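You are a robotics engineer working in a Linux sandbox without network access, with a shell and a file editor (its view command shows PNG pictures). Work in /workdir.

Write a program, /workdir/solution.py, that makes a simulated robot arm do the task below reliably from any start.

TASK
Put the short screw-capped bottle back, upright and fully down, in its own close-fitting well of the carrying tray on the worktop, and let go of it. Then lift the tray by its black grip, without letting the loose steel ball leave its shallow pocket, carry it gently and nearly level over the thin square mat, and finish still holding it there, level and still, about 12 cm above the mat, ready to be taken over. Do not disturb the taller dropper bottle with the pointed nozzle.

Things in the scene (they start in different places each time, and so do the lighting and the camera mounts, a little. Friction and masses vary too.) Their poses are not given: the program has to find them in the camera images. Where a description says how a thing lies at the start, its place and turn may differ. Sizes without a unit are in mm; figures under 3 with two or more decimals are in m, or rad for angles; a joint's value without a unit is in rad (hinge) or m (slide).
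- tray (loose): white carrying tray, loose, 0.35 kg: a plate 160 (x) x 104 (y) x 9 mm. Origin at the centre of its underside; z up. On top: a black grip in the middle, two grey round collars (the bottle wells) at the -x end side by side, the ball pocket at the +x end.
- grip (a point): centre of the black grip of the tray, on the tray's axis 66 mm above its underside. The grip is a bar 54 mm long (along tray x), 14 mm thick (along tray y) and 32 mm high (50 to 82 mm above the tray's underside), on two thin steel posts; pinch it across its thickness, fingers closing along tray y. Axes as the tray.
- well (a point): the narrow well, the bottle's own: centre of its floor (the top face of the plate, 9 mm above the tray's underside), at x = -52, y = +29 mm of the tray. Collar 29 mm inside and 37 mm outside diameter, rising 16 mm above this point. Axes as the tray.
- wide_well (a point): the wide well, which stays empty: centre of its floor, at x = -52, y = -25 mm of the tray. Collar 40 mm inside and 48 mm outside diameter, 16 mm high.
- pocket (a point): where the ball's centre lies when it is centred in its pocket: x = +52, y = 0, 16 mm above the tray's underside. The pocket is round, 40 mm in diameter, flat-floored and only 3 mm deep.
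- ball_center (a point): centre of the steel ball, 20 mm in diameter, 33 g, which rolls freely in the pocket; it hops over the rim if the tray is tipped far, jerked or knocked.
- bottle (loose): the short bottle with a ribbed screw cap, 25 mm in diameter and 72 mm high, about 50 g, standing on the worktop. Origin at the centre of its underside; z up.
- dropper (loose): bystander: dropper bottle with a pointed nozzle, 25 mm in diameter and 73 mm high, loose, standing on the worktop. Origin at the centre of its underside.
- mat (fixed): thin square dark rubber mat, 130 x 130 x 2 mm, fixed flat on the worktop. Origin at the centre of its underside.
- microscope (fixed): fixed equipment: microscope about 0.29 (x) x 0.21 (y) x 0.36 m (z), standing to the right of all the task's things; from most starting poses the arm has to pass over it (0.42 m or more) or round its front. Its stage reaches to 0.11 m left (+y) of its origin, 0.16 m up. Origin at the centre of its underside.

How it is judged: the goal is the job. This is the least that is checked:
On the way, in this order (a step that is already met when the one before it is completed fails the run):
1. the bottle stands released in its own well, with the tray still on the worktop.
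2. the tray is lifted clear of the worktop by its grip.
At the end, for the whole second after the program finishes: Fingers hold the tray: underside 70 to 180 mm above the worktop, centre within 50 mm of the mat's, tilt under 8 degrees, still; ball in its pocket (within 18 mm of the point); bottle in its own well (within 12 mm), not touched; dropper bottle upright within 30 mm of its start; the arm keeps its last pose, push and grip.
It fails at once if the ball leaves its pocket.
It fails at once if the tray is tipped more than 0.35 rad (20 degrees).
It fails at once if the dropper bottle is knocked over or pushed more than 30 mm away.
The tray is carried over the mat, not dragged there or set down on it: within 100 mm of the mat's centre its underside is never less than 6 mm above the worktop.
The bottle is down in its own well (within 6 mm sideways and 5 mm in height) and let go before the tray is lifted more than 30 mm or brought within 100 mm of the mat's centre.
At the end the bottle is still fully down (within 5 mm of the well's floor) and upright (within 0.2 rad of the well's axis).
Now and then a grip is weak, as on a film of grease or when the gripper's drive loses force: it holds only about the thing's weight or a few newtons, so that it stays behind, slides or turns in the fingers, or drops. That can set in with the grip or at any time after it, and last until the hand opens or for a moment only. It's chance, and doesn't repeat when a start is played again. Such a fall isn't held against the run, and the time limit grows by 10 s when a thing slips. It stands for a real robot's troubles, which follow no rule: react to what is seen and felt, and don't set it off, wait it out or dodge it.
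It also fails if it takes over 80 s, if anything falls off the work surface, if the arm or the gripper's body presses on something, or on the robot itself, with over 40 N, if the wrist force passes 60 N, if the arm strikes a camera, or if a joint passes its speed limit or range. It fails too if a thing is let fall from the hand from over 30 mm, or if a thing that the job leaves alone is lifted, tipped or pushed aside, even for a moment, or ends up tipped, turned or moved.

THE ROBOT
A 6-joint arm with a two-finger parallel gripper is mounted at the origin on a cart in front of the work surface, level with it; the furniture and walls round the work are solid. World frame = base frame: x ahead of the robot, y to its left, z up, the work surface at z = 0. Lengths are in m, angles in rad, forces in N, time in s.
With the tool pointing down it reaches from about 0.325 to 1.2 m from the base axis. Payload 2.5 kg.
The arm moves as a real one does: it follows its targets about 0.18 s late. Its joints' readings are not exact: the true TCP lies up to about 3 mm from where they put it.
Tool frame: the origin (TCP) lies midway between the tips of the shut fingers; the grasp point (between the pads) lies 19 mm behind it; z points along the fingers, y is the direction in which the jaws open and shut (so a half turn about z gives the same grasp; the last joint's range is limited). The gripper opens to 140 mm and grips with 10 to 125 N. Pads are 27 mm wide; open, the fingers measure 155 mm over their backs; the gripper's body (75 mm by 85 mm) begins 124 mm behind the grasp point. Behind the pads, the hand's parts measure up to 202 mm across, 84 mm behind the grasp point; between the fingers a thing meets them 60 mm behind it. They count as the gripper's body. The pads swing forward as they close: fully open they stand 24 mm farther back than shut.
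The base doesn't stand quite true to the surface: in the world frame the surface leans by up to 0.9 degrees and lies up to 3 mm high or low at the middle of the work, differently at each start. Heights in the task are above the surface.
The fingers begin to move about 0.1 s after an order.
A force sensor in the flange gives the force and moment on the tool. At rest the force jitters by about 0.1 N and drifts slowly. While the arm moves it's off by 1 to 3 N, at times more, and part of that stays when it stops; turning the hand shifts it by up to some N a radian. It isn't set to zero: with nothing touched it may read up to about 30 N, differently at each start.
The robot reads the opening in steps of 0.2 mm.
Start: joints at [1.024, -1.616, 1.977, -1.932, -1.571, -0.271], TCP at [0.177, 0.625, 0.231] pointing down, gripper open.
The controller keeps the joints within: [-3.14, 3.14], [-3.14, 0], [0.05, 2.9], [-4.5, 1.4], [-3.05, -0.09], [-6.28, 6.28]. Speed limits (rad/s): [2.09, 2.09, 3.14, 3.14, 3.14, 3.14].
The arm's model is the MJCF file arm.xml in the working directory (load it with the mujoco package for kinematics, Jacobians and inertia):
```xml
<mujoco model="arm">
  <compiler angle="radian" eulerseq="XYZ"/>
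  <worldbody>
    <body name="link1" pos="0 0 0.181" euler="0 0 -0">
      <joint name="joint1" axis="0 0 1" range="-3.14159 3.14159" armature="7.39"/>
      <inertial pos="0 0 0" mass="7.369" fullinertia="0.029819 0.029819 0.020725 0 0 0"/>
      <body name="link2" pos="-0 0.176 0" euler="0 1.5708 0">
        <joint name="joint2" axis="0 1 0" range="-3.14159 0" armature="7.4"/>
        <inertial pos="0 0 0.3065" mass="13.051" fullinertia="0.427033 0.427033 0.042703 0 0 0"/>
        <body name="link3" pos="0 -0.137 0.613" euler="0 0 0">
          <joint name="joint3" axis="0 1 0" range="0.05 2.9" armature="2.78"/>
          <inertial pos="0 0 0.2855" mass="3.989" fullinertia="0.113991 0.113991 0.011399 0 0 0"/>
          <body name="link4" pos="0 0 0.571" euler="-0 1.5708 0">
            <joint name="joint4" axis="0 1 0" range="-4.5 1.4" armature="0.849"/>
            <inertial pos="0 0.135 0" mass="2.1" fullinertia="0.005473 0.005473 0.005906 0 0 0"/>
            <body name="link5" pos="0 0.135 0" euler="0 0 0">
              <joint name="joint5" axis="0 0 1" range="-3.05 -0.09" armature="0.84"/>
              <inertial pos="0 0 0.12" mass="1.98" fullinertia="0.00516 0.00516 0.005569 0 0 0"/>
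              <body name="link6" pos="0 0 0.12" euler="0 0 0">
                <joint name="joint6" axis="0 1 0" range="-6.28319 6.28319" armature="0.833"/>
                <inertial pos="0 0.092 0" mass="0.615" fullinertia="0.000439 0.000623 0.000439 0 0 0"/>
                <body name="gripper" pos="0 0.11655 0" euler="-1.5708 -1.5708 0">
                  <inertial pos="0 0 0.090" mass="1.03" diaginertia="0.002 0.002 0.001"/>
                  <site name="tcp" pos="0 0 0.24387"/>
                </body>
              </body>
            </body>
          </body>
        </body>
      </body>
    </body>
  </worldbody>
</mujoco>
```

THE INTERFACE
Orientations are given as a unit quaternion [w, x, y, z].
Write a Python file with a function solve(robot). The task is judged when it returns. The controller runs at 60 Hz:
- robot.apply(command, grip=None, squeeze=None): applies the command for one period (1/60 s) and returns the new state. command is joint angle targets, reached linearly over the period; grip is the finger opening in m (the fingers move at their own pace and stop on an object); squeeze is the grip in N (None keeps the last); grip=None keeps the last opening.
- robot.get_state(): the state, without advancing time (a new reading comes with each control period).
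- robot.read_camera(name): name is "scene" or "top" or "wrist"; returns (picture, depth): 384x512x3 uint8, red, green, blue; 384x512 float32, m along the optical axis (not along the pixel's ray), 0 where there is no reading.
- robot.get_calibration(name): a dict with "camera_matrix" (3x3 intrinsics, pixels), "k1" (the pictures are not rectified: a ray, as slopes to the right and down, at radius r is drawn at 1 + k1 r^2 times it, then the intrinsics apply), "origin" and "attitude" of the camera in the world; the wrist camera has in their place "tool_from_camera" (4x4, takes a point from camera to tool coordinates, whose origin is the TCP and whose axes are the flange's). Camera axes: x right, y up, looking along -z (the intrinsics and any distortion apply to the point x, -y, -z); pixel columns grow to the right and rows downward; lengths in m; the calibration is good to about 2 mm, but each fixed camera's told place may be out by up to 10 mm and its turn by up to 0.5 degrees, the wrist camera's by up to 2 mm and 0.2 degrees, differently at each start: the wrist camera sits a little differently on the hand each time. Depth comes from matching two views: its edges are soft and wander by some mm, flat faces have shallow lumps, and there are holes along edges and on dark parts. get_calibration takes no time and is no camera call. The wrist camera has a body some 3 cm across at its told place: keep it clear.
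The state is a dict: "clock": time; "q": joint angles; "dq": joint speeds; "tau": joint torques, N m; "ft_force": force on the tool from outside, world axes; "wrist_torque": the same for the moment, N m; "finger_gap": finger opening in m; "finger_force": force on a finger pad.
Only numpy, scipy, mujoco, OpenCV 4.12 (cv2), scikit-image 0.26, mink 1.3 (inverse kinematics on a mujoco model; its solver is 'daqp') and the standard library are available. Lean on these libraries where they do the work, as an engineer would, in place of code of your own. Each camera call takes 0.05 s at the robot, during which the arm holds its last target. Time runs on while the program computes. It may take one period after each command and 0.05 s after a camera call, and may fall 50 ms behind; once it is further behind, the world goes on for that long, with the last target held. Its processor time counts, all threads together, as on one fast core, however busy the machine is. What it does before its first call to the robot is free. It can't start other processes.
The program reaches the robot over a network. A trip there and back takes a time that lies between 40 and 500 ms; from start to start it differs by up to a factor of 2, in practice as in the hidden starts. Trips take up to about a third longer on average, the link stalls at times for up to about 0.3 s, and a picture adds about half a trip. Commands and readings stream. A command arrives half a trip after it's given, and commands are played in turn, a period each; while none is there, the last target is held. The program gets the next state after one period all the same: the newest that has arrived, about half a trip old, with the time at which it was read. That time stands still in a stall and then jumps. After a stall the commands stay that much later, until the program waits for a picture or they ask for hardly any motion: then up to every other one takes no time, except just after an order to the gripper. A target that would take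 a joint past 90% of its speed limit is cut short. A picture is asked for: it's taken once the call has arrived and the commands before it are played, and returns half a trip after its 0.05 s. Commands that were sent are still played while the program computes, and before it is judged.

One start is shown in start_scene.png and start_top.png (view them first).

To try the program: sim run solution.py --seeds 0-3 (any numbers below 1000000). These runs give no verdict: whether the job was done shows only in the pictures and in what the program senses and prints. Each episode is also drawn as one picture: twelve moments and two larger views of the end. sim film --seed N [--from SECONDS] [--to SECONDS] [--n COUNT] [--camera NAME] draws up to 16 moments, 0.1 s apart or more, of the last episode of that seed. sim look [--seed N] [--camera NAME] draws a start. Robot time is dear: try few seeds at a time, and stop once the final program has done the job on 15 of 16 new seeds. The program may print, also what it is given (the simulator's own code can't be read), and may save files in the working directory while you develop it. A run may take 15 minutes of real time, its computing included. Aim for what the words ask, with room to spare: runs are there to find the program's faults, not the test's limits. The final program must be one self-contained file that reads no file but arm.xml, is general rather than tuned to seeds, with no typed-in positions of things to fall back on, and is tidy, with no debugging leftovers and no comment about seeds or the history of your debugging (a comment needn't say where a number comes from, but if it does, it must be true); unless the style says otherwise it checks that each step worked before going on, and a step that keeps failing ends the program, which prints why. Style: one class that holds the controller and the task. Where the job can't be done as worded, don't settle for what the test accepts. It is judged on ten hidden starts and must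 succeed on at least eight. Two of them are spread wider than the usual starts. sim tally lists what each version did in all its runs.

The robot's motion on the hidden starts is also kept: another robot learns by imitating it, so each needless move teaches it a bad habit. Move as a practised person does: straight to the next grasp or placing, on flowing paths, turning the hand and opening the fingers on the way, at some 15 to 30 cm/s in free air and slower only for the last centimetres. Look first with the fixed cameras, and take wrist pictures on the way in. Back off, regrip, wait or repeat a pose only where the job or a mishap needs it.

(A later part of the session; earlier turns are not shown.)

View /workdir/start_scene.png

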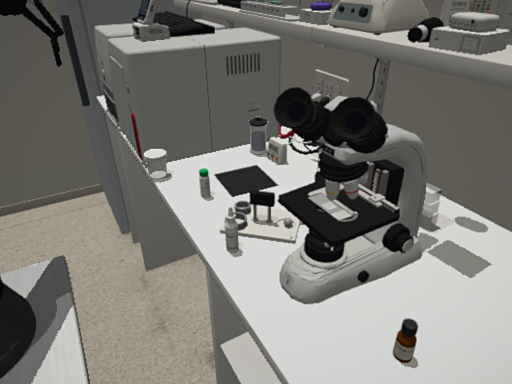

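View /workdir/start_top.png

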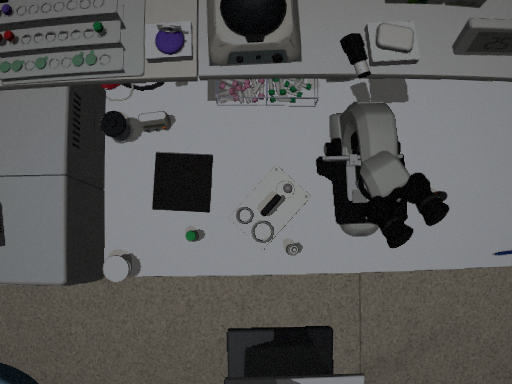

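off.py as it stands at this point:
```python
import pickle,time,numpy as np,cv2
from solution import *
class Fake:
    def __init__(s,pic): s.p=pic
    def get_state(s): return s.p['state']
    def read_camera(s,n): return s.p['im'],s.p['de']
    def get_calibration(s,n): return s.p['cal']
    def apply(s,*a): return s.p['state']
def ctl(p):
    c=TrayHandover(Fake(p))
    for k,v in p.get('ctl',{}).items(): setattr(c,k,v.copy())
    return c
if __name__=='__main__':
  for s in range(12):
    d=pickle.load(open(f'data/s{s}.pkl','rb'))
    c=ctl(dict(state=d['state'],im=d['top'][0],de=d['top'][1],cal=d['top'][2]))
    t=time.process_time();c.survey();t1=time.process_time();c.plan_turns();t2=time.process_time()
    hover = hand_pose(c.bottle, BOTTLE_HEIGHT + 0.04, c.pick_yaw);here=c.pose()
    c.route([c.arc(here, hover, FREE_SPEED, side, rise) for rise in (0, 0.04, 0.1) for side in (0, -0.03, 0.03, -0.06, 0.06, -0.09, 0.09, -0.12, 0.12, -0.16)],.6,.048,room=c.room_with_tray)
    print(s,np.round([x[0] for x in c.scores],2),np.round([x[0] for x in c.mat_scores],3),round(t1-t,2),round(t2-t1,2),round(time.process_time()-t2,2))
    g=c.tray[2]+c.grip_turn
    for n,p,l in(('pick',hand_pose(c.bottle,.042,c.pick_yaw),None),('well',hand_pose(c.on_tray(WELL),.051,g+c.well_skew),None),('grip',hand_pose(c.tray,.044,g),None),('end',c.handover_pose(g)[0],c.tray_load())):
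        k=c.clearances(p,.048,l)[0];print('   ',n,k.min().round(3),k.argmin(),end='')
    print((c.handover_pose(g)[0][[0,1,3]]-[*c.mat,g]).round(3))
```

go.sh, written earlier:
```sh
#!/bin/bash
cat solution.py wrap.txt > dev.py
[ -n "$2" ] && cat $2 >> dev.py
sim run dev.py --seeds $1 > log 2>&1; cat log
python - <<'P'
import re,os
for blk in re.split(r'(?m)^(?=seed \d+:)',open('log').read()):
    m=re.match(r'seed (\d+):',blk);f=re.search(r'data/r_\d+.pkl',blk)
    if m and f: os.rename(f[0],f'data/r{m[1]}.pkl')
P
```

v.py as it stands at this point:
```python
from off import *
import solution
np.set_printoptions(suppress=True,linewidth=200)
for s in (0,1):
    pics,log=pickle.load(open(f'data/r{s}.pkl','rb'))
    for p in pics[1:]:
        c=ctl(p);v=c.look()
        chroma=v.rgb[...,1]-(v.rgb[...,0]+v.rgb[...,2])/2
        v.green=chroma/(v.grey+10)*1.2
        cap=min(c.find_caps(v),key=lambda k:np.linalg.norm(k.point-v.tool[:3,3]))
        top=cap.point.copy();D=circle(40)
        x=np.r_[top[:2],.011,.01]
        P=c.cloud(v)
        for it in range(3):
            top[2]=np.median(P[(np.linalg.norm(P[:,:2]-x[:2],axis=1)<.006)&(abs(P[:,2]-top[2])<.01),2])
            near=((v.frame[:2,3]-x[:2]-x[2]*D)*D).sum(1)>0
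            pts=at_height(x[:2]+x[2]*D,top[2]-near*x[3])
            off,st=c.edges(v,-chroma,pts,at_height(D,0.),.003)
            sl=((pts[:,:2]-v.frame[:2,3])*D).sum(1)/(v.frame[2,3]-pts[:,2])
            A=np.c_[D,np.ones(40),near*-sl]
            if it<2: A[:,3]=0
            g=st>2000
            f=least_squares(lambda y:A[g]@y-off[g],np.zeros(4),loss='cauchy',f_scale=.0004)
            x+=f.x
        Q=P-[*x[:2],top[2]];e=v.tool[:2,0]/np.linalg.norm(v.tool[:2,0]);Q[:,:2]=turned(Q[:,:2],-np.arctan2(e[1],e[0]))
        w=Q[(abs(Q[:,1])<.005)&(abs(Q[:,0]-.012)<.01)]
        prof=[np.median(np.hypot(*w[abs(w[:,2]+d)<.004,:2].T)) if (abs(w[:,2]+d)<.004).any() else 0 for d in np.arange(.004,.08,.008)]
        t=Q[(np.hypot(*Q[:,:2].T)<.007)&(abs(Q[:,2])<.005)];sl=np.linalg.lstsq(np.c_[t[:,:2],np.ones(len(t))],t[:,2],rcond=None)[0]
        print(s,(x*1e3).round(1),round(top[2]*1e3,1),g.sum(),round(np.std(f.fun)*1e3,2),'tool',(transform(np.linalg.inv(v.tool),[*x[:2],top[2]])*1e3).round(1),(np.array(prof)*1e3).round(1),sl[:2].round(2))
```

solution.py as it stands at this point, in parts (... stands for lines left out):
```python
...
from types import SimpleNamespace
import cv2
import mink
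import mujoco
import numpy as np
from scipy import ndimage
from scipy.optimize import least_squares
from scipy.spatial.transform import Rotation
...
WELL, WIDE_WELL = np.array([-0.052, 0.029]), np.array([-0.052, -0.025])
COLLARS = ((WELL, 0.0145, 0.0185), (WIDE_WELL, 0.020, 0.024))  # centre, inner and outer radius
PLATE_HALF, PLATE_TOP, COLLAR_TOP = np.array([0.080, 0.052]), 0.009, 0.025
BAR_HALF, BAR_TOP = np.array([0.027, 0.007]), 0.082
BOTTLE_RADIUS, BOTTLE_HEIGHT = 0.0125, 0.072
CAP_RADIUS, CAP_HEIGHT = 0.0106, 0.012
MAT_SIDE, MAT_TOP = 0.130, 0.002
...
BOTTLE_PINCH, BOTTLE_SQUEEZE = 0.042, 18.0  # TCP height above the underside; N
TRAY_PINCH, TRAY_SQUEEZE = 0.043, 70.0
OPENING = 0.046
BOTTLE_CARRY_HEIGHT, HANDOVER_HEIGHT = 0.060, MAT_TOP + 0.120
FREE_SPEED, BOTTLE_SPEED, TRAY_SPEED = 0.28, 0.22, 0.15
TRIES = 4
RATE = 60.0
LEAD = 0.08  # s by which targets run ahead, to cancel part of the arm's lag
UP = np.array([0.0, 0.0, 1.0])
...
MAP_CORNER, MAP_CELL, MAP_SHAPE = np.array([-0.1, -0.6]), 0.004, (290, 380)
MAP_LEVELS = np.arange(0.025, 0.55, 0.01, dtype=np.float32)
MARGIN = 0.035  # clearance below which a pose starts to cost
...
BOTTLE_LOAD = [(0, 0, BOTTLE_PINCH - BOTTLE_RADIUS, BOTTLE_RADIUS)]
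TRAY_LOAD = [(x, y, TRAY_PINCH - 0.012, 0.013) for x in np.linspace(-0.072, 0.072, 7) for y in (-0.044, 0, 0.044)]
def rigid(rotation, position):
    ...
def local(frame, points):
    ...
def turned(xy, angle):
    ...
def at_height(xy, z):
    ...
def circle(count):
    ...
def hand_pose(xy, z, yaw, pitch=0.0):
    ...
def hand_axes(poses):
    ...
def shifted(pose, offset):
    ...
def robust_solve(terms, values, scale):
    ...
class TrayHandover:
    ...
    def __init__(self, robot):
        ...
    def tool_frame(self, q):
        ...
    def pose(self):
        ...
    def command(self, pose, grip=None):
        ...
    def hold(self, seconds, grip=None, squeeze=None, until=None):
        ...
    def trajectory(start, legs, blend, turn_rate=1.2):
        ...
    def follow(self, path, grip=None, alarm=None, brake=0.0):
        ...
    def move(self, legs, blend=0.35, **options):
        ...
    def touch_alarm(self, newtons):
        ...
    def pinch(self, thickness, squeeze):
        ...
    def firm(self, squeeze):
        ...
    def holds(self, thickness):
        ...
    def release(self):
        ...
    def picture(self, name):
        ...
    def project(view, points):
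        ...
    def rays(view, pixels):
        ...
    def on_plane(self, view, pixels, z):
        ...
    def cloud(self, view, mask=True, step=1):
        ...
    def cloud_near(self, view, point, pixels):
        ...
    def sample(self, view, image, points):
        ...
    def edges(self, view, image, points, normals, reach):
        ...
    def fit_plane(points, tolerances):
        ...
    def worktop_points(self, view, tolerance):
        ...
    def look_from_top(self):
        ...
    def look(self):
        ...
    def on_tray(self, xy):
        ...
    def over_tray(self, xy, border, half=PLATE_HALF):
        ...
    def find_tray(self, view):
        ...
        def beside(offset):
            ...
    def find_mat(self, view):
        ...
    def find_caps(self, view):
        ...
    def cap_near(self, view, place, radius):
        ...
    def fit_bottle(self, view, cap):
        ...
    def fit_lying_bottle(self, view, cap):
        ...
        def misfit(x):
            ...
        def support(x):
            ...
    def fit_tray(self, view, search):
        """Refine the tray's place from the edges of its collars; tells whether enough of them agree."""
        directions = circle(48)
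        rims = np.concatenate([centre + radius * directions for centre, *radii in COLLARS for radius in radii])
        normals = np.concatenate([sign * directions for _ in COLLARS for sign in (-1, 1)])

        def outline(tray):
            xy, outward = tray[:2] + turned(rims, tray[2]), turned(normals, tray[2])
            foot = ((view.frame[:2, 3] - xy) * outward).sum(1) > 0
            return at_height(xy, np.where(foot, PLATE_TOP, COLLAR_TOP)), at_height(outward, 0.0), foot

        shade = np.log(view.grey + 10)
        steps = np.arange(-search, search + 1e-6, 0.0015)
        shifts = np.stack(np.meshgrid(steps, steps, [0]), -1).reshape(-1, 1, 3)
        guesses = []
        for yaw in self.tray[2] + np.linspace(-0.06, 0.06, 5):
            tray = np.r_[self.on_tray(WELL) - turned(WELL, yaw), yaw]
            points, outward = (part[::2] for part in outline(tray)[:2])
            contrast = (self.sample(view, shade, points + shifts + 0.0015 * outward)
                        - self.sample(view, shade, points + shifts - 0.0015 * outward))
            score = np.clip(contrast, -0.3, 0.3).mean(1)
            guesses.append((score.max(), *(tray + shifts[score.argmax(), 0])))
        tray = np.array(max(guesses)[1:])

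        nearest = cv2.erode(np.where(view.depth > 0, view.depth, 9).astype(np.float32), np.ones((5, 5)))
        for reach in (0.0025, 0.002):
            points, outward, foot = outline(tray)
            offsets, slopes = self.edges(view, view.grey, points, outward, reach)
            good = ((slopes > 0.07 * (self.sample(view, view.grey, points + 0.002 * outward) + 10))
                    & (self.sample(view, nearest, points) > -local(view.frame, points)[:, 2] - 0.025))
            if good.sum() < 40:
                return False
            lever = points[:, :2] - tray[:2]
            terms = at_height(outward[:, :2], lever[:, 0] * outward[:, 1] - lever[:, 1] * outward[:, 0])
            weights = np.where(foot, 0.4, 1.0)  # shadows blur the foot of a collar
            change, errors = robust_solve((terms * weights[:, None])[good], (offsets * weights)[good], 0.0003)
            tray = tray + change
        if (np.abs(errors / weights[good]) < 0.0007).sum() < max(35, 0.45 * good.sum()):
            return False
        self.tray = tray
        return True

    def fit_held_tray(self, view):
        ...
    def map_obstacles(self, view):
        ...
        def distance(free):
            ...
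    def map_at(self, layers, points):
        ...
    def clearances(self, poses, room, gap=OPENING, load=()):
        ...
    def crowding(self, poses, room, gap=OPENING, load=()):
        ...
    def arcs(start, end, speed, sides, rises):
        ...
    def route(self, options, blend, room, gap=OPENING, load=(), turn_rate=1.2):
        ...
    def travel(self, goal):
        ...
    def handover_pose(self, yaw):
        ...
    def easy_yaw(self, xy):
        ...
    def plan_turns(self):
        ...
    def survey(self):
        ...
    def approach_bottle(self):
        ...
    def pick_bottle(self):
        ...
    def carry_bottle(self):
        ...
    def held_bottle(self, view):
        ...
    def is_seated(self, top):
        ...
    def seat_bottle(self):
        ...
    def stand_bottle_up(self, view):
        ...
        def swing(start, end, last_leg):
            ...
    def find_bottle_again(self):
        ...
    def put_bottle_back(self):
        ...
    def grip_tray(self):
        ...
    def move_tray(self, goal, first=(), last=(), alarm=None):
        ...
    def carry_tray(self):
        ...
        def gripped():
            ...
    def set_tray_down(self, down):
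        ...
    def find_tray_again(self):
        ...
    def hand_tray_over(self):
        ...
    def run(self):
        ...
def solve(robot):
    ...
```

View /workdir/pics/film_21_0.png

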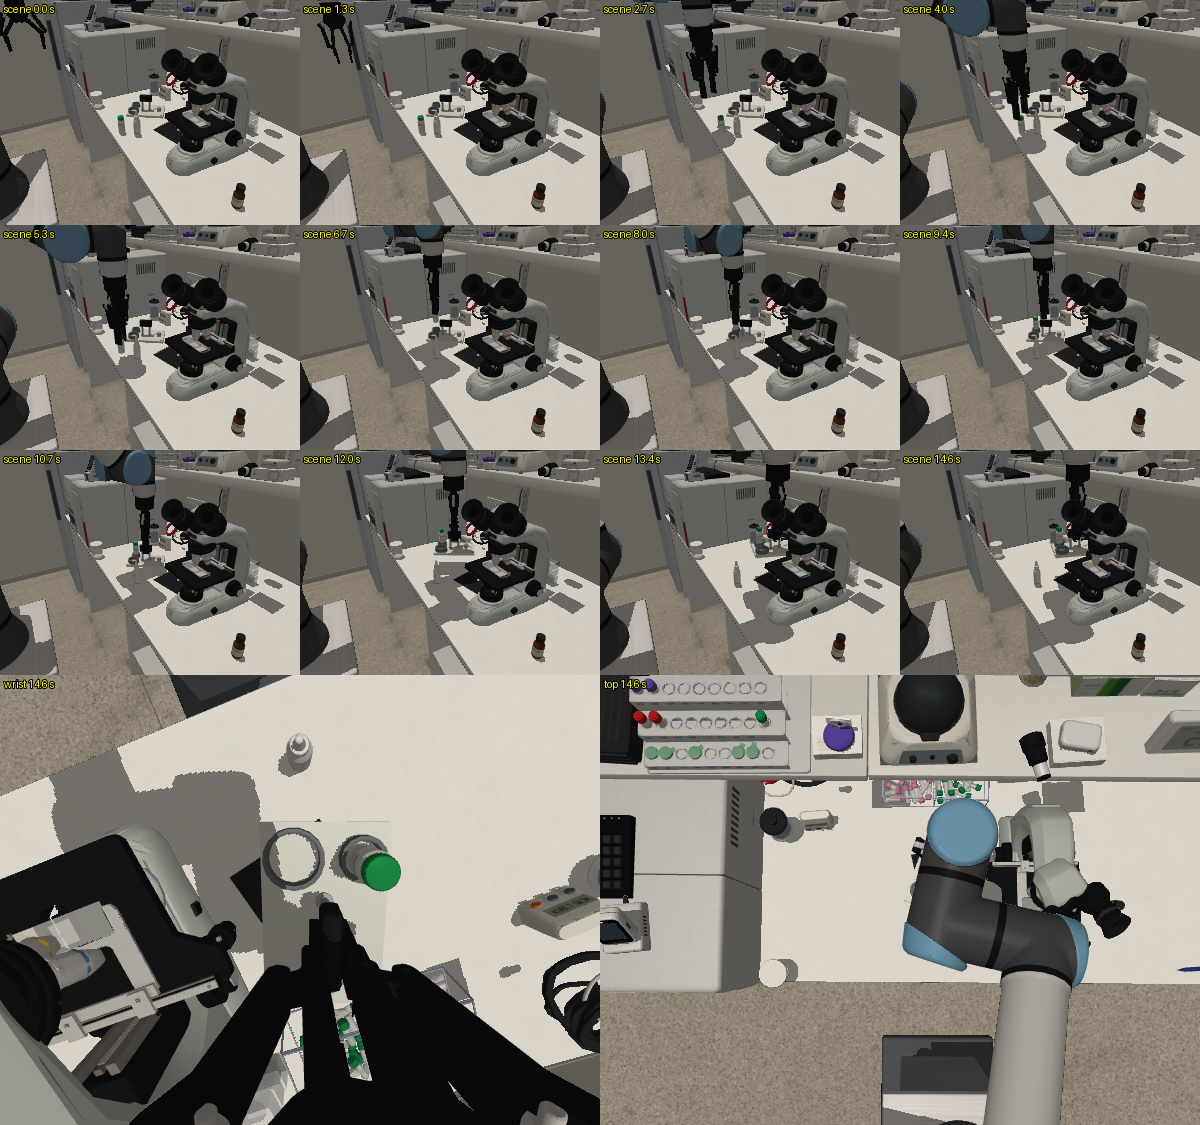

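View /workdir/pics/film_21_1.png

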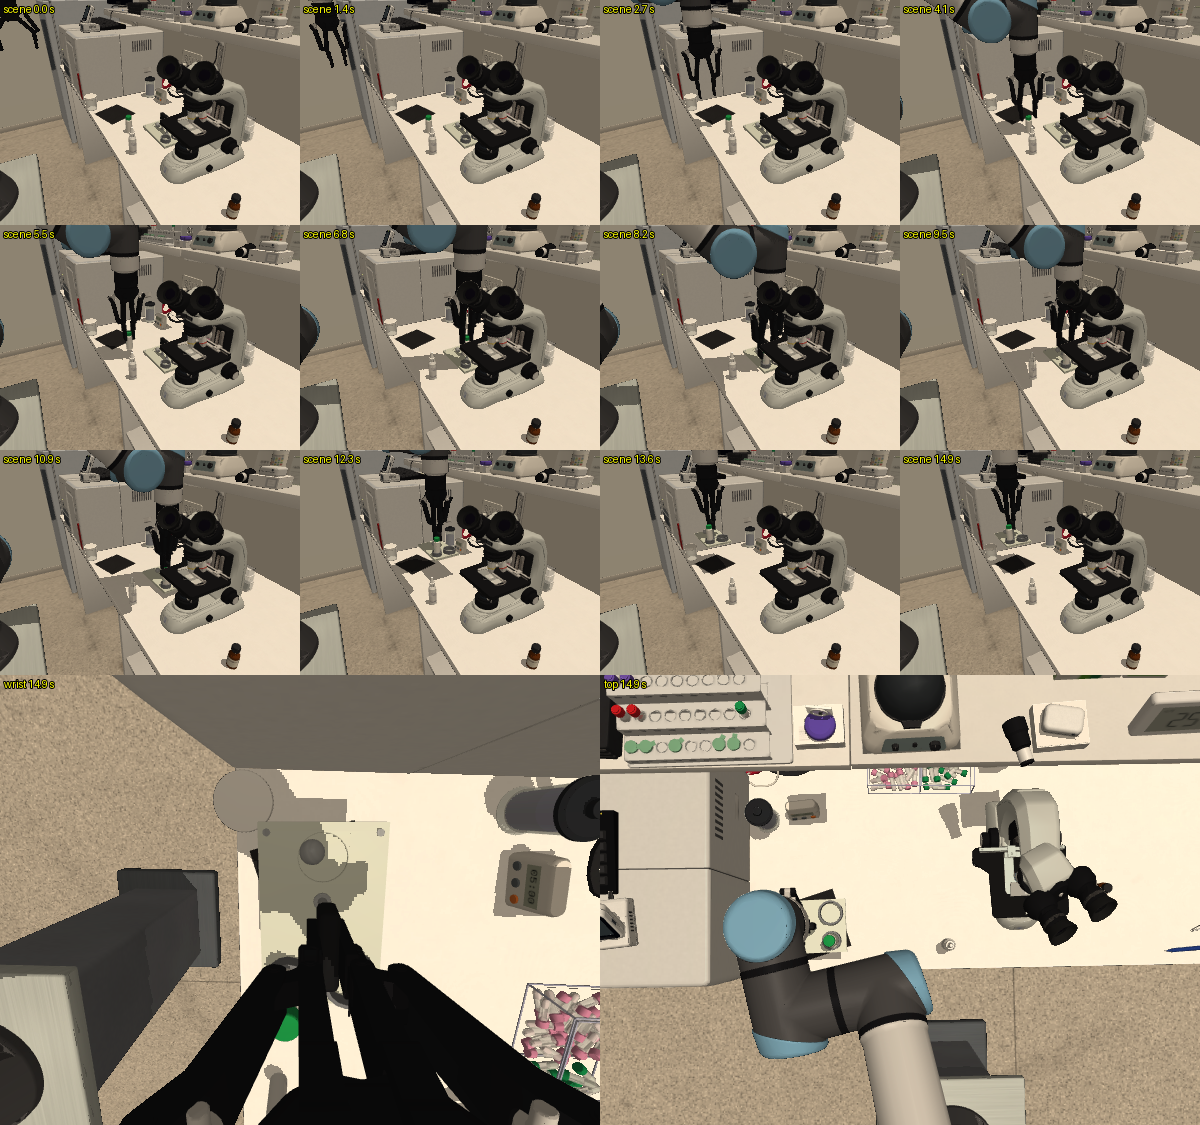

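```bash
cd /workdir; sed -i 's/np.linspace(-0.06, 0.06, 5)/np.linspace(-0.105, 0.105, 7)/' solution.py
cat > ana.py <<'E'
import pickle,sys,numpy as np
for s in sys.argv[1:]:
    pics,log=pickle.load(open(f'data/r{s}.pkl','rb'))
    F=np.array([l[2]['ft_force'] for l in log]);ff=np.array([l[2]['finger_force'] for l in log]);g=np.array([l[2]['finger_gap'] for l in log]);t=np.array([l[2]['clock'] for l in log])
    ev=[];last=(0,0)
    for i in range(len(t)):
        if abs(ff[i]-last[0])>2.5 or (ff[i]>1 and abs(g[i]-last[1])>.0005): ev.append('%.2f:%.0fN/%.1f'%(t[i],ff[i],g[i]*1e3));last=(ff[i],g[i])
    print(s,' '.join(ev))
E
./go.sh 2-7; python ana.py 2 3 4 5 6 7
```

```text
seed 2: ran (16.48 s, 0.24 s of it while the program computed)
  peaks (forces smoothed over 0.04 s; joint_speed as a share of its limit): {'wrist_N': 6.54, 'joint_speed': 0.3}
  printed:
      0.18 survey (array([ 0.5354,  0.2743, -0.0768]), array([0.6666, 0.1488]), array([0.5077, 0.0259, 0.072 ]))
      0.18 plan_turns [-0.1235 -0.0768  0.      0.    ]
      0.18 route ('clear', 0.066, 9, 'T', 3.0, 'zmax', 0.231)
      3.72 fit_bottle (array([0.4971, 0.0217, 0.0724]), -0.036, 'tool', array([0.0025, 0.0063, 0.0564]))
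      5.16 pinch (True, 0.0229)
      5.16 route ('clear', 0.017, 18, 'T', 2.2, 'zmax', 0.106)
      7.67 fit_bottle (array([0.4752, 0.3016, 0.1316]), 0.006, 'tool', array([ 0.0002,  0.001 , -0.0293]))
      7.67 fit_tray (True, array([ 0.5246,  0.2721, -0.0761]), 'well', array([0.475, 0.305]))
      9.14 fit_bottle (array([0.475 , 0.3049, 0.0822]), 0.01, 'tool', array([ 0.0002,  0.001 , -0.0293]))
      11.39 pinch (np.True_, 0.0127)
      11.39 route ('clear', 0.023, 36, 'T', 3.4, 'zmax', 0.165)
      15.12 fit_held_tray (array([0.043 , 0.0018, 0.002 ]), 'off mat', array([-0.0199,  0.0006]))
    The bottle is in its well and the tray is held over the mat.
    end 15.1167 data/r_213859559515.pkl
seed 3: ran (15.64 s, 0.27 s of it while the program computed)
  peaks (forces smoothed over 0.04 s; joint_speed as a share of its limit): {'wrist_N': 6.99, 'joint_speed': 0.34}
  printed:
      0.14 survey (array([ 0.5914,  0.0796, -2.1375]), array([0.5922, 0.3084]), array([ 0.4559, -0.0077,  0.072 ]))
      0.14 plan_turns [1.0303 1.0041 3.1416 0.    ]
      0.14 route ('clear', 0.053, 9, 'T', 3.1, 'zmax', 0.231)
      3.73 fit_bottle (array([ 0.4534, -0.0009,  0.0728]), -0.011, 'tool', array([ 0.0159, -0.0057,  0.0595]))
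      5.15 pinch (True, 0.0231)
      5.15 route ('clear', 0.02, 18, 'T', 2.2, 'zmax', 0.129)
      7.62 fit_bottle (array([0.6422, 0.1146, 0.1306]), -0.006, 'tool', array([ 0.0008,  0.0007, -0.03  ]))
      7.62 fit_tray (True, array([ 0.5901,  0.0863, -2.1508]), 'well', array([0.6428, 0.1139]))
      9.01 fit_bottle (array([0.6428, 0.1139, 0.0818]), -0.005, 'tool', array([ 0.0008,  0.0007, -0.03  ]))
      11.18 pinch (np.True_, 0.0125)
      11.18 route ('clear', 0.022, 36, 'T', 2.9, 'zmax', 0.165)
      14.30 fit_held_tray (array([ 0.0436, -0.0018,  0.0028]), 'off mat', array([ 0.    , -0.0201]))
    The bottle is in its well and the tray is held over the mat.
    end 14.3 data/r_213859595764.pkl
seed 4: ran (14.3 s, 0.25 s of it while the program computed)
  peaks (forces smoothed over 0.04 s; joint_speed as a share of its limit): {'wrist_N': 7.15, 'joint_speed': 0.31}
  printed:
      0.13 survey (array([ 0.5535,  0.2136, -0.3332]), array([0.5706, 0.0638]), array([0.4445, 0.1253, 0.072 ]))
      0.13 plan_turns [-0.2489 -0.3332  0.      0.    ]
      0.13 route ('clear', 0.06, 17, 'T', 2.6, 'zmax', 0.231)
      3.18 fit_bottle (array([0.451 , 0.1196, 0.0721]), -0.012, 'tool', array([0.0209, 0.0038, 0.0521]))
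      4.73 pinch (True, 0.0231)
      4.73 route ('clear', 0.022, 18, 'T', 1.6, 'zmax', 0.105)
      6.69 fit_bottle (array([0.5202, 0.251 , 0.1318]), -0.002, 'tool', array([ 0.0005,  0.0005, -0.0298]))
      6.69 fit_tray (True, array([ 0.5591,  0.2084, -0.3538]), 'well', array([0.5204, 0.2536]))
      8.07 fit_bottle (array([0.5204, 0.2536, 0.0821]), 0.004, 'tool', array([ 0.0006,  0.0005, -0.0299]))
      10.24 pinch (np.True_, 0.012)
      10.24 route ('clear', 0.026, 38, 'T', 2.5, 'zmax', 0.165)
      12.96 fit_held_tray (array([0.0429, 0.0023, 0.0029]), 'off mat', array([-0.    ,  0.0003]))
    The bottle is in its well and the tray is held over the mat.
    end 12.9583 data/r_213858783414.pkl
seed 5: ran (15.46 s, 0.28 s of it while the program computed)
  peaks (forces smoothed over 0.04 s; joint_speed as a share of its limit): {'wrist_N': 6.54, 'joint_speed': 0.31}
  printed:
      0.17 survey (array([ 0.495 ,  0.091 , -0.5984]), array([0.5156, 0.245 ]), array([ 0.5219, -0.0494,  0.072 ]))
      0.17 plan_turns [1.8254 2.5432 3.1416 0.    ]
      0.17 route ('clear', 0.011, 12, 'T', 3.3, 'zmax', 0.236)
      4.07 fit_bottle (array([ 0.5222, -0.0494,  0.0722]), 0.005, 'tool', array([-0.0011,  0.0005,  0.0594]))
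      5.51 pinch (True, 0.0231)
      5.51 route ('clear', 0.005, 4, 'T', 2.2, 'zmax', 0.153)
      7.99 fit_bottle (array([0.4689, 0.1449, 0.1072]), 0.016, 'tool', array([ 0.0005,  0.0008, -0.0047]))
      7.99 fit_tray (True, array([ 0.4941,  0.0917, -0.5857]), 'well', array([0.4668, 0.1446]))
      9.19 fit_bottle (array([0.4669, 0.1445, 0.0817]), 0.002, 'tool', array([ 0.0003,  0.0007, -0.0046]))
      11.30 pinch (np.True_, 0.0127)
      11.30 route ('clear', 0.033, 27, 'T', 2.5, 'zmax', 0.165)
      14.10 fit_held_tray (array([ 0.0431, -0.0011,  0.0034]), 'off mat', array([ 0.0001, -0.0002]))
    The bottle is in its well and the tray is held over the mat.
    end 14.1 data/r_213868021606.pkl
seed 6: ran (20.23 s, 0.23 s of it while the program computed)
  peaks (forces smoothed over 0.04 s; joint_speed as a share of its limit): {'wrist_N': 5.48, 'joint_speed': 0.35}
  printed:
      0.17 survey (array([ 0.5975,  0.2405, -0.    ]), array([0.5577, 0.0818]), array([0.4316, 0.0115, 0.072 ]))
      0.17 plan_turns [0.0267 0.     0.     0.    ]
      0.17 route ('clear', 0.061, 0, 'T', 3.0, 'zmax', 0.231)
      3.65 fit_bottle (array([0.4288, 0.0146, 0.0729]), 0.005, 'tool', array([ 0.0107, -0.0026,  0.0515]))
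      5.05 pinch (True, 0.0229)
      5.05 route ('clear', 0.017, 18, 'T', 2.2, 'zmax', 0.106)
      6.12 follow False
    The bottle is not in its well yet; looking for it.
      6.12 route ('clear', 0.037, 0, 'T', 0.8, 'zmax', 0.15)
      7.21 fit_bottle (array([0.4277, 0.0139, 0.0727]), 0.0, 'tool', array([-0.0151,  0.0596,  0.077 ]))
      7.21 plan_turns [0.0324 0.     0.     0.    ]
      7.21 route ('clear', 0.065, 0, 'T', 0.8, 'zmax', 0.15)
      8.30 fit_bottle (array([0.4285, 0.0137, 0.0729]), 0.001, 'tool', array([0.0126, 0.0004, 0.0544]))
      9.73 pinch (True, 0.0229)
      9.73 route ('clear', 0.017, 18, 'T', 2.2, 'zmax', 0.106)
      12.24 fit_bottle (array([0.5432, 0.2708, 0.132 ]), 0.011, 'tool', array([ 0.0006,  0.0012, -0.0301]))
      12.24 fit_tray (True, array([ 0.5965,  0.2425, -0.0103]), 'well', array([0.5448, 0.272 ]))
      13.71 fit_bottle (array([0.5449, 0.272 , 0.0816]), 0.012, 'tool', array([ 0.0006,  0.0012, -0.03  ]))
      15.96 pinch (np.True_, 0.0127)
      15.96 route ('clear', 0.024, 17, 'T', 2.6, 'zmax', 0.165)
      18.87 fit_held_tray (array([0.0429, 0.0008, 0.0023]), 'off mat', array([-0.    ,  0.0003]))
    The bottle is in its well and the tray is held over the mat.
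    end 18.8667 data/r_213905089109.pkl
seed 7: ran (20.67 s, 0.31 s of it while the program computed)
  peaks (forces smoothed over 0.04 s; joint_speed as a share of its limit): {'wrist_N': 6.59, 'joint_speed': 0.33}
  printed:
      0.14 survey (array([0.5122, 0.0346, 0.7854]), array([0.5788, 0.2893]), array([0.4241, 0.1036, 0.072 ]))
      0.14 plan_turns [0.7633 0.7854 0.     0.    ]
      0.14 route ('clear', 0.06, 9, 'T', 2.7, 'zmax', 0.231)
      3.26 fit_bottle (array([0.4187, 0.1032, 0.0724]), 0.031, 'tool', array([ 0.0073, -0.0026,  0.0542]))
      4.62 pinch (True, 0.0229)
      4.62 route ('clear', 0.024, 18, 'T', 1.4, 'zmax', 0.105)
      6.24 fit_bottle (array([0.4497, 0.0184, 0.1316]), -0.002, 'tool', array([ 0.0005,  0.    , -0.0296]))
      6.24 fit_tray (True, array([0.504 , 0.0361, 0.8458]), 'well', array([0.4478, 0.0165]))
      7.64 fit_bottle (array([0.4479, 0.0166, 0.0823]), 0.008, 'tool', array([ 0.0006,  0.    , -0.0299]))
      9.82 pinch (np.True_, 0.0125)
      9.82 route ('clear', 0.028, 20, 'T', 3.3, 'zmax', 0.165)
      10.46 follow False
      10.68 fit_held_tray (array([0.0524, 0.0032, 0.0028]), 'off mat', array([-0.0694, -0.2526]))
    The tray has slipped in the fingers.
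      10.68 route ('clear', 0.028, 20, 'T', 0.7, 'zmax', 0.056)
    The tray is not held safely; gripping it anew.
      12.36 route ('clear', 0.003, 1, 'T', 1.2, 'zmax', 0.13)
      13.87 fit_tray (True, array([0.5025, 0.0355, 0.8516]), 'well', array([0.4465, 0.0155]))
      15.83 pinch (np.True_, 0.0125)
      15.83 route ('clear', 0.028, 20, 'T', 3.3, 'zmax', 0.165)
      19.33 fit_held_tray (array([0.0433, 0.0035, 0.0033]), 'off mat', array([ 0.0001, -0.0005]))
    The bottle is in its well and the tray is held over the mat.
    end 19.3333 data/r_213897425684.pkl
seed 2 drawn, picture: /workdir/pics/film_27_2.png
seed 3 drawn, picture: /workdir/pics/film_27_3.png
seed 4 drawn, picture: /workdir/pics/film_27_4.png
seed 5 drawn, picture: /workdir/pics/film_27_5.png
seed 6 drawn, picture: /workdir/pics/film_27_6.png
seed 7 drawn, picture: /workdir/pics/film_27_7.png
6 run
2 5.13:5N/23.9 5.16:18N/22.9 9.39:0N/25.3 11.34:1N/14.8 11.36:5N/13.9 11.38:22N/13.4 11.39:49N/12.7 11.42:69N/12.0
3 5.15:19N/23.1 9.21:7N/23.9 9.22:0N/26.9 11.12:1N/14.8 11.14:4N/13.9 11.16:23N/13.4 11.18:49N/12.5 11.19:69N/12.0
4 4.70:5N/23.9 4.71:9N/23.6 4.73:18N/23.1 8.27:7N/23.9 8.28:0N/27.1 10.17:2N/15.8 10.18:1N/14.8 10.20:3N/13.9 10.22:24N/13.4 10.22:28N/13.2 10.24:69N/12.0
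5 5.49:5N/23.9 5.51:19N/23.1 5.78:14N/23.2 5.79:8N/23.8 5.84:5N/23.9 6.09:2N/23.9 6.14:6N/21.6 6.33:3N/22.0 6.34:21N/19.9 9.43:11N/20.9 9.45:0N/23.9 11.27:4N/13.9 11.28:23N/13.4 11.30:50N/12.7 11.32:68N/12.1
6 5.03:5N/23.9 5.05:19N/22.9 5.30:14N/23.2 5.32:8N/23.8 5.35:5N/23.9 5.61:2N/23.9 5.68:8N/21.6 5.77:5N/21.8 5.81:2N/21.8 9.70:5N/23.9 9.71:9N/23.6 9.73:18N/22.9 13.94:7N/23.9 13.96:0N/26.9 15.93:4N/13.9 15.94:23N/13.4 15.96:49N/12.7 15.97:68N/12.0
7 4.61:5N/23.9 4.62:19N/22.9 7.84:7N/23.9 7.86:0N/26.9 9.76:2N/15.8 9.79:8N/13.9 9.81:22N/13.4 9.82:49N/12.5 9.84:68N/12.0 10.06:38N/12.8 10.07:21N/13.4 10.09:16N/13.6 10.12:12N/13.7 10.43:10N/13.7 12.18:12N/13.6 12.29:0N/15.8 15.78:1N/14.8 15.80:3N/13.9 15.82:23N/13.4 15.83:49N/12.5 15.85:68N/12.0
```

```bash
cd /workdir; cat > v.py <<'E'
from off import *
for s,a,b in((7,9.8,12.5),(5,5.5,6.5),(3,7.6,9.4)):
    pics,log=pickle.load(open(f'data/r{s}.pkl','rb'));c=ctl(pics[2]);L=[l[2] for l in log if a<l[2]['clock']<b];f0=L[0]['ft_force']
    print(s)
    for x in L[::4]: print('  %.2f z %.1f'%(x['clock'],1e3*c.tool_frame(x['q'])[2,3]),(x['ft_force']-f0).round(1),round(x['finger_force'],1))
E
python v.py
```

View /workdir/pics/film_27_7.png

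```text
7
  9.81 z 43.0 [0. 0. 0.] 22.2
  9.87 z 43.2 [ 0.6 -0.  -2.5] 68.9
  9.94 z 43.2 [-0.2  0.4 -1.9] 68.9
  10.01 z 43.2 [ 0.4  0.2 -2.4] 69.2
  10.07 z 43.1 [ 0.3  0.1 -8. ] 21.5
  10.14 z 43.1 [ 0.8 -0.  -8.1] 11.7
  10.21 z 43.5 [ 0.6 -0.1 -8.2] 11.1
  10.28 z 44.4 [ 1.2 -0.1 -8.5] 10.8
  10.34 z 46.0 [ 0.7 -0.4 -8.4] 10.4
  10.41 z 47.9 [ 0.8 -0.5 -7.7] 9.9
  10.47 z 50.0 [ 0.8 -0.2 -8.6] 9.3
  10.72 z 54.5 [ 0.6 -0.1 -7.9] 10.7
  10.79 z 54.8 [ 1.4 -0.5 -8. ] 10.7
  10.86 z 54.9 [ 1.2 -0.6 -7.9] 10.7
  10.93 z 55.0 [ 1.3 -0.1 -8.4] 10.7
  10.98 z 55.1 [ 1.4 -0.1 -8.1] 10.7
  11.06 z 55.5 [ 1.2 -0.1 -8.3] 10.7
  11.12 z 56.0 [ 1.1  0.2 -8.6] 10.7
  11.18 z 56.5 [ 0.4 -0.4 -8.1] 10.7
  11.26 z 57.2 [ 0.9 -0.5 -8. ] 10.7
  11.32 z 57.7 [ 0.8 -0.3 -8.1] 10.7
  11.37 z 57.9 [ 1.  -0.2 -8.4] 10.7
  11.37 z 57.9 [ 1.  -0.2 -8.4] 10.7
  11.37 z 57.9 [ 1.  -0.2 -8.4] 10.7
  11.37 z 57.9 [ 1.  -0.2 -8.4] 10.7
  11.66 z 58.1 [ 1.5 -0.5 -8.1] 10.7
  11.72 z 58.1 [ 1.3 -0.9 -8.7] 10.7
  11.79 z 58.1 [ 0.8 -0.3 -6.5] 10.9
  11.86 z 57.8 [ 0.2  0.6 -6. ] 11.0
  11.93 z 57.1 [ 0.9  0.4 -6. ] 11.2
  11.93 z 57.1 [ 0.9  0.4 -6. ] 11.2
  12.06 z 55.2 [ 0.4  0.6 -6.4] 11.8
  12.12 z 54.3 [ 0.5  0.1 -5.5] 12.1
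  12.19 z 53.6 [ 0.7  0.1 -5.5] 12.3
  12.25 z 53.4 [ 0.5  0.3 -5.6] 12.3
  12.32 z 53.2 [ 1.  -0.1 -7.2] 0.0
  12.39 z 53.2 [ 1.   0.1 -6.7] 0.0
  12.46 z 53.2 [ 0.9 -0.2 -7.2] 0.0
5
  5.51 z 42.2 [0. 0. 0.] 18.9
  5.58 z 42.3 [ 0.9  0.4 -3.6] 18.2
  5.64 z 42.2 [ 0.8  0.5 -3.7] 18.2
  5.71 z 42.3 [ 1.9  0.3 -5.2] 17.9
  5.78 z 42.3 [ 2.1  0.5 -6.7] 14.1
  5.84 z 42.6 [ 1.9  0.4 -6.8] 5.3
  5.91 z 44.0 [ 1.3  0.7 -6.5] 4.7
  5.97 z 46.9 [ 1.8  0.5 -7.3] 4.3
  6.04 z 51.5 [ 2.8 -0.3 -7.6] 3.4
  6.11 z 57.3 [ 1.7  0.6 -7.7] 2.1
  6.17 z 63.7 [ 2.2 -0.4 -7.1] 8.8
  6.24 z 70.3 [ 1.   0.4 -7.6] 5.3
  6.31 z 77.0 [ 0.3  0.1 -7.9] 4.1
  6.38 z 84.2 [ 1.   0.2 -7.5] 21.1
  6.44 z 91.8 [ 1.9 -0.1 -8. ] 21.1
3
  7.64 z 102.0 [0. 0. 0.] 17.8
  7.71 z 102.0 [0.1 0.2 0.5] 17.8
  7.78 z 102.0 [ 0.4 -0.3  0. ] 17.8
  7.84 z 101.9 [0.2 0.1 0.4] 17.8
  7.91 z 101.2 [0.1 0.1 1.3] 17.8
  7.97 z 98.6 [0.  0.8 1. ] 17.8
  8.04 z 93.8 [0.2 0.4 1.2] 17.8
  8.11 z 87.9 [ 0.8 -0.1  1.4] 17.8
  8.18 z 82.0 [ 0.6 -0.3 -0.4] 17.8
  8.24 z 77.4 [ 0.1  0.4 -0.2] 17.8
  8.30 z 74.3 [-0.2  0.7  1.2] 17.8
  8.38 z 71.0 [ 0.2 -0.1  0.8] 17.8
  8.44 z 68.3 [0.7 0.6 0.7] 17.8
  8.51 z 65.6 [ 0.7 -0.1  0.4] 17.8
  8.57 z 62.9 [1.  0.2 0.4] 17.8
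  8.64 z 60.2 [-0.1  0.8  0.5] 17.8
  8.71 z 57.6 [ 0.7  0.5 -0.1] 17.8
  8.78 z 55.4 [0.  1.  0.1] 17.8
  9.03 z 53.2 [0.4 0.5 0.3] 17.8
  9.09 z 53.2 [0.1 0.4 0.4] 17.8
  9.16 z 53.2 [0.6 0.5 0.3] 17.8
  9.22 z 53.2 [0.7 0.6 0.4] 0.0
  9.29 z 53.2 [0.2 0.4 0.9] 0.0
  9.35 z 53.2 [0.  0.6 0.8] 0.0
```

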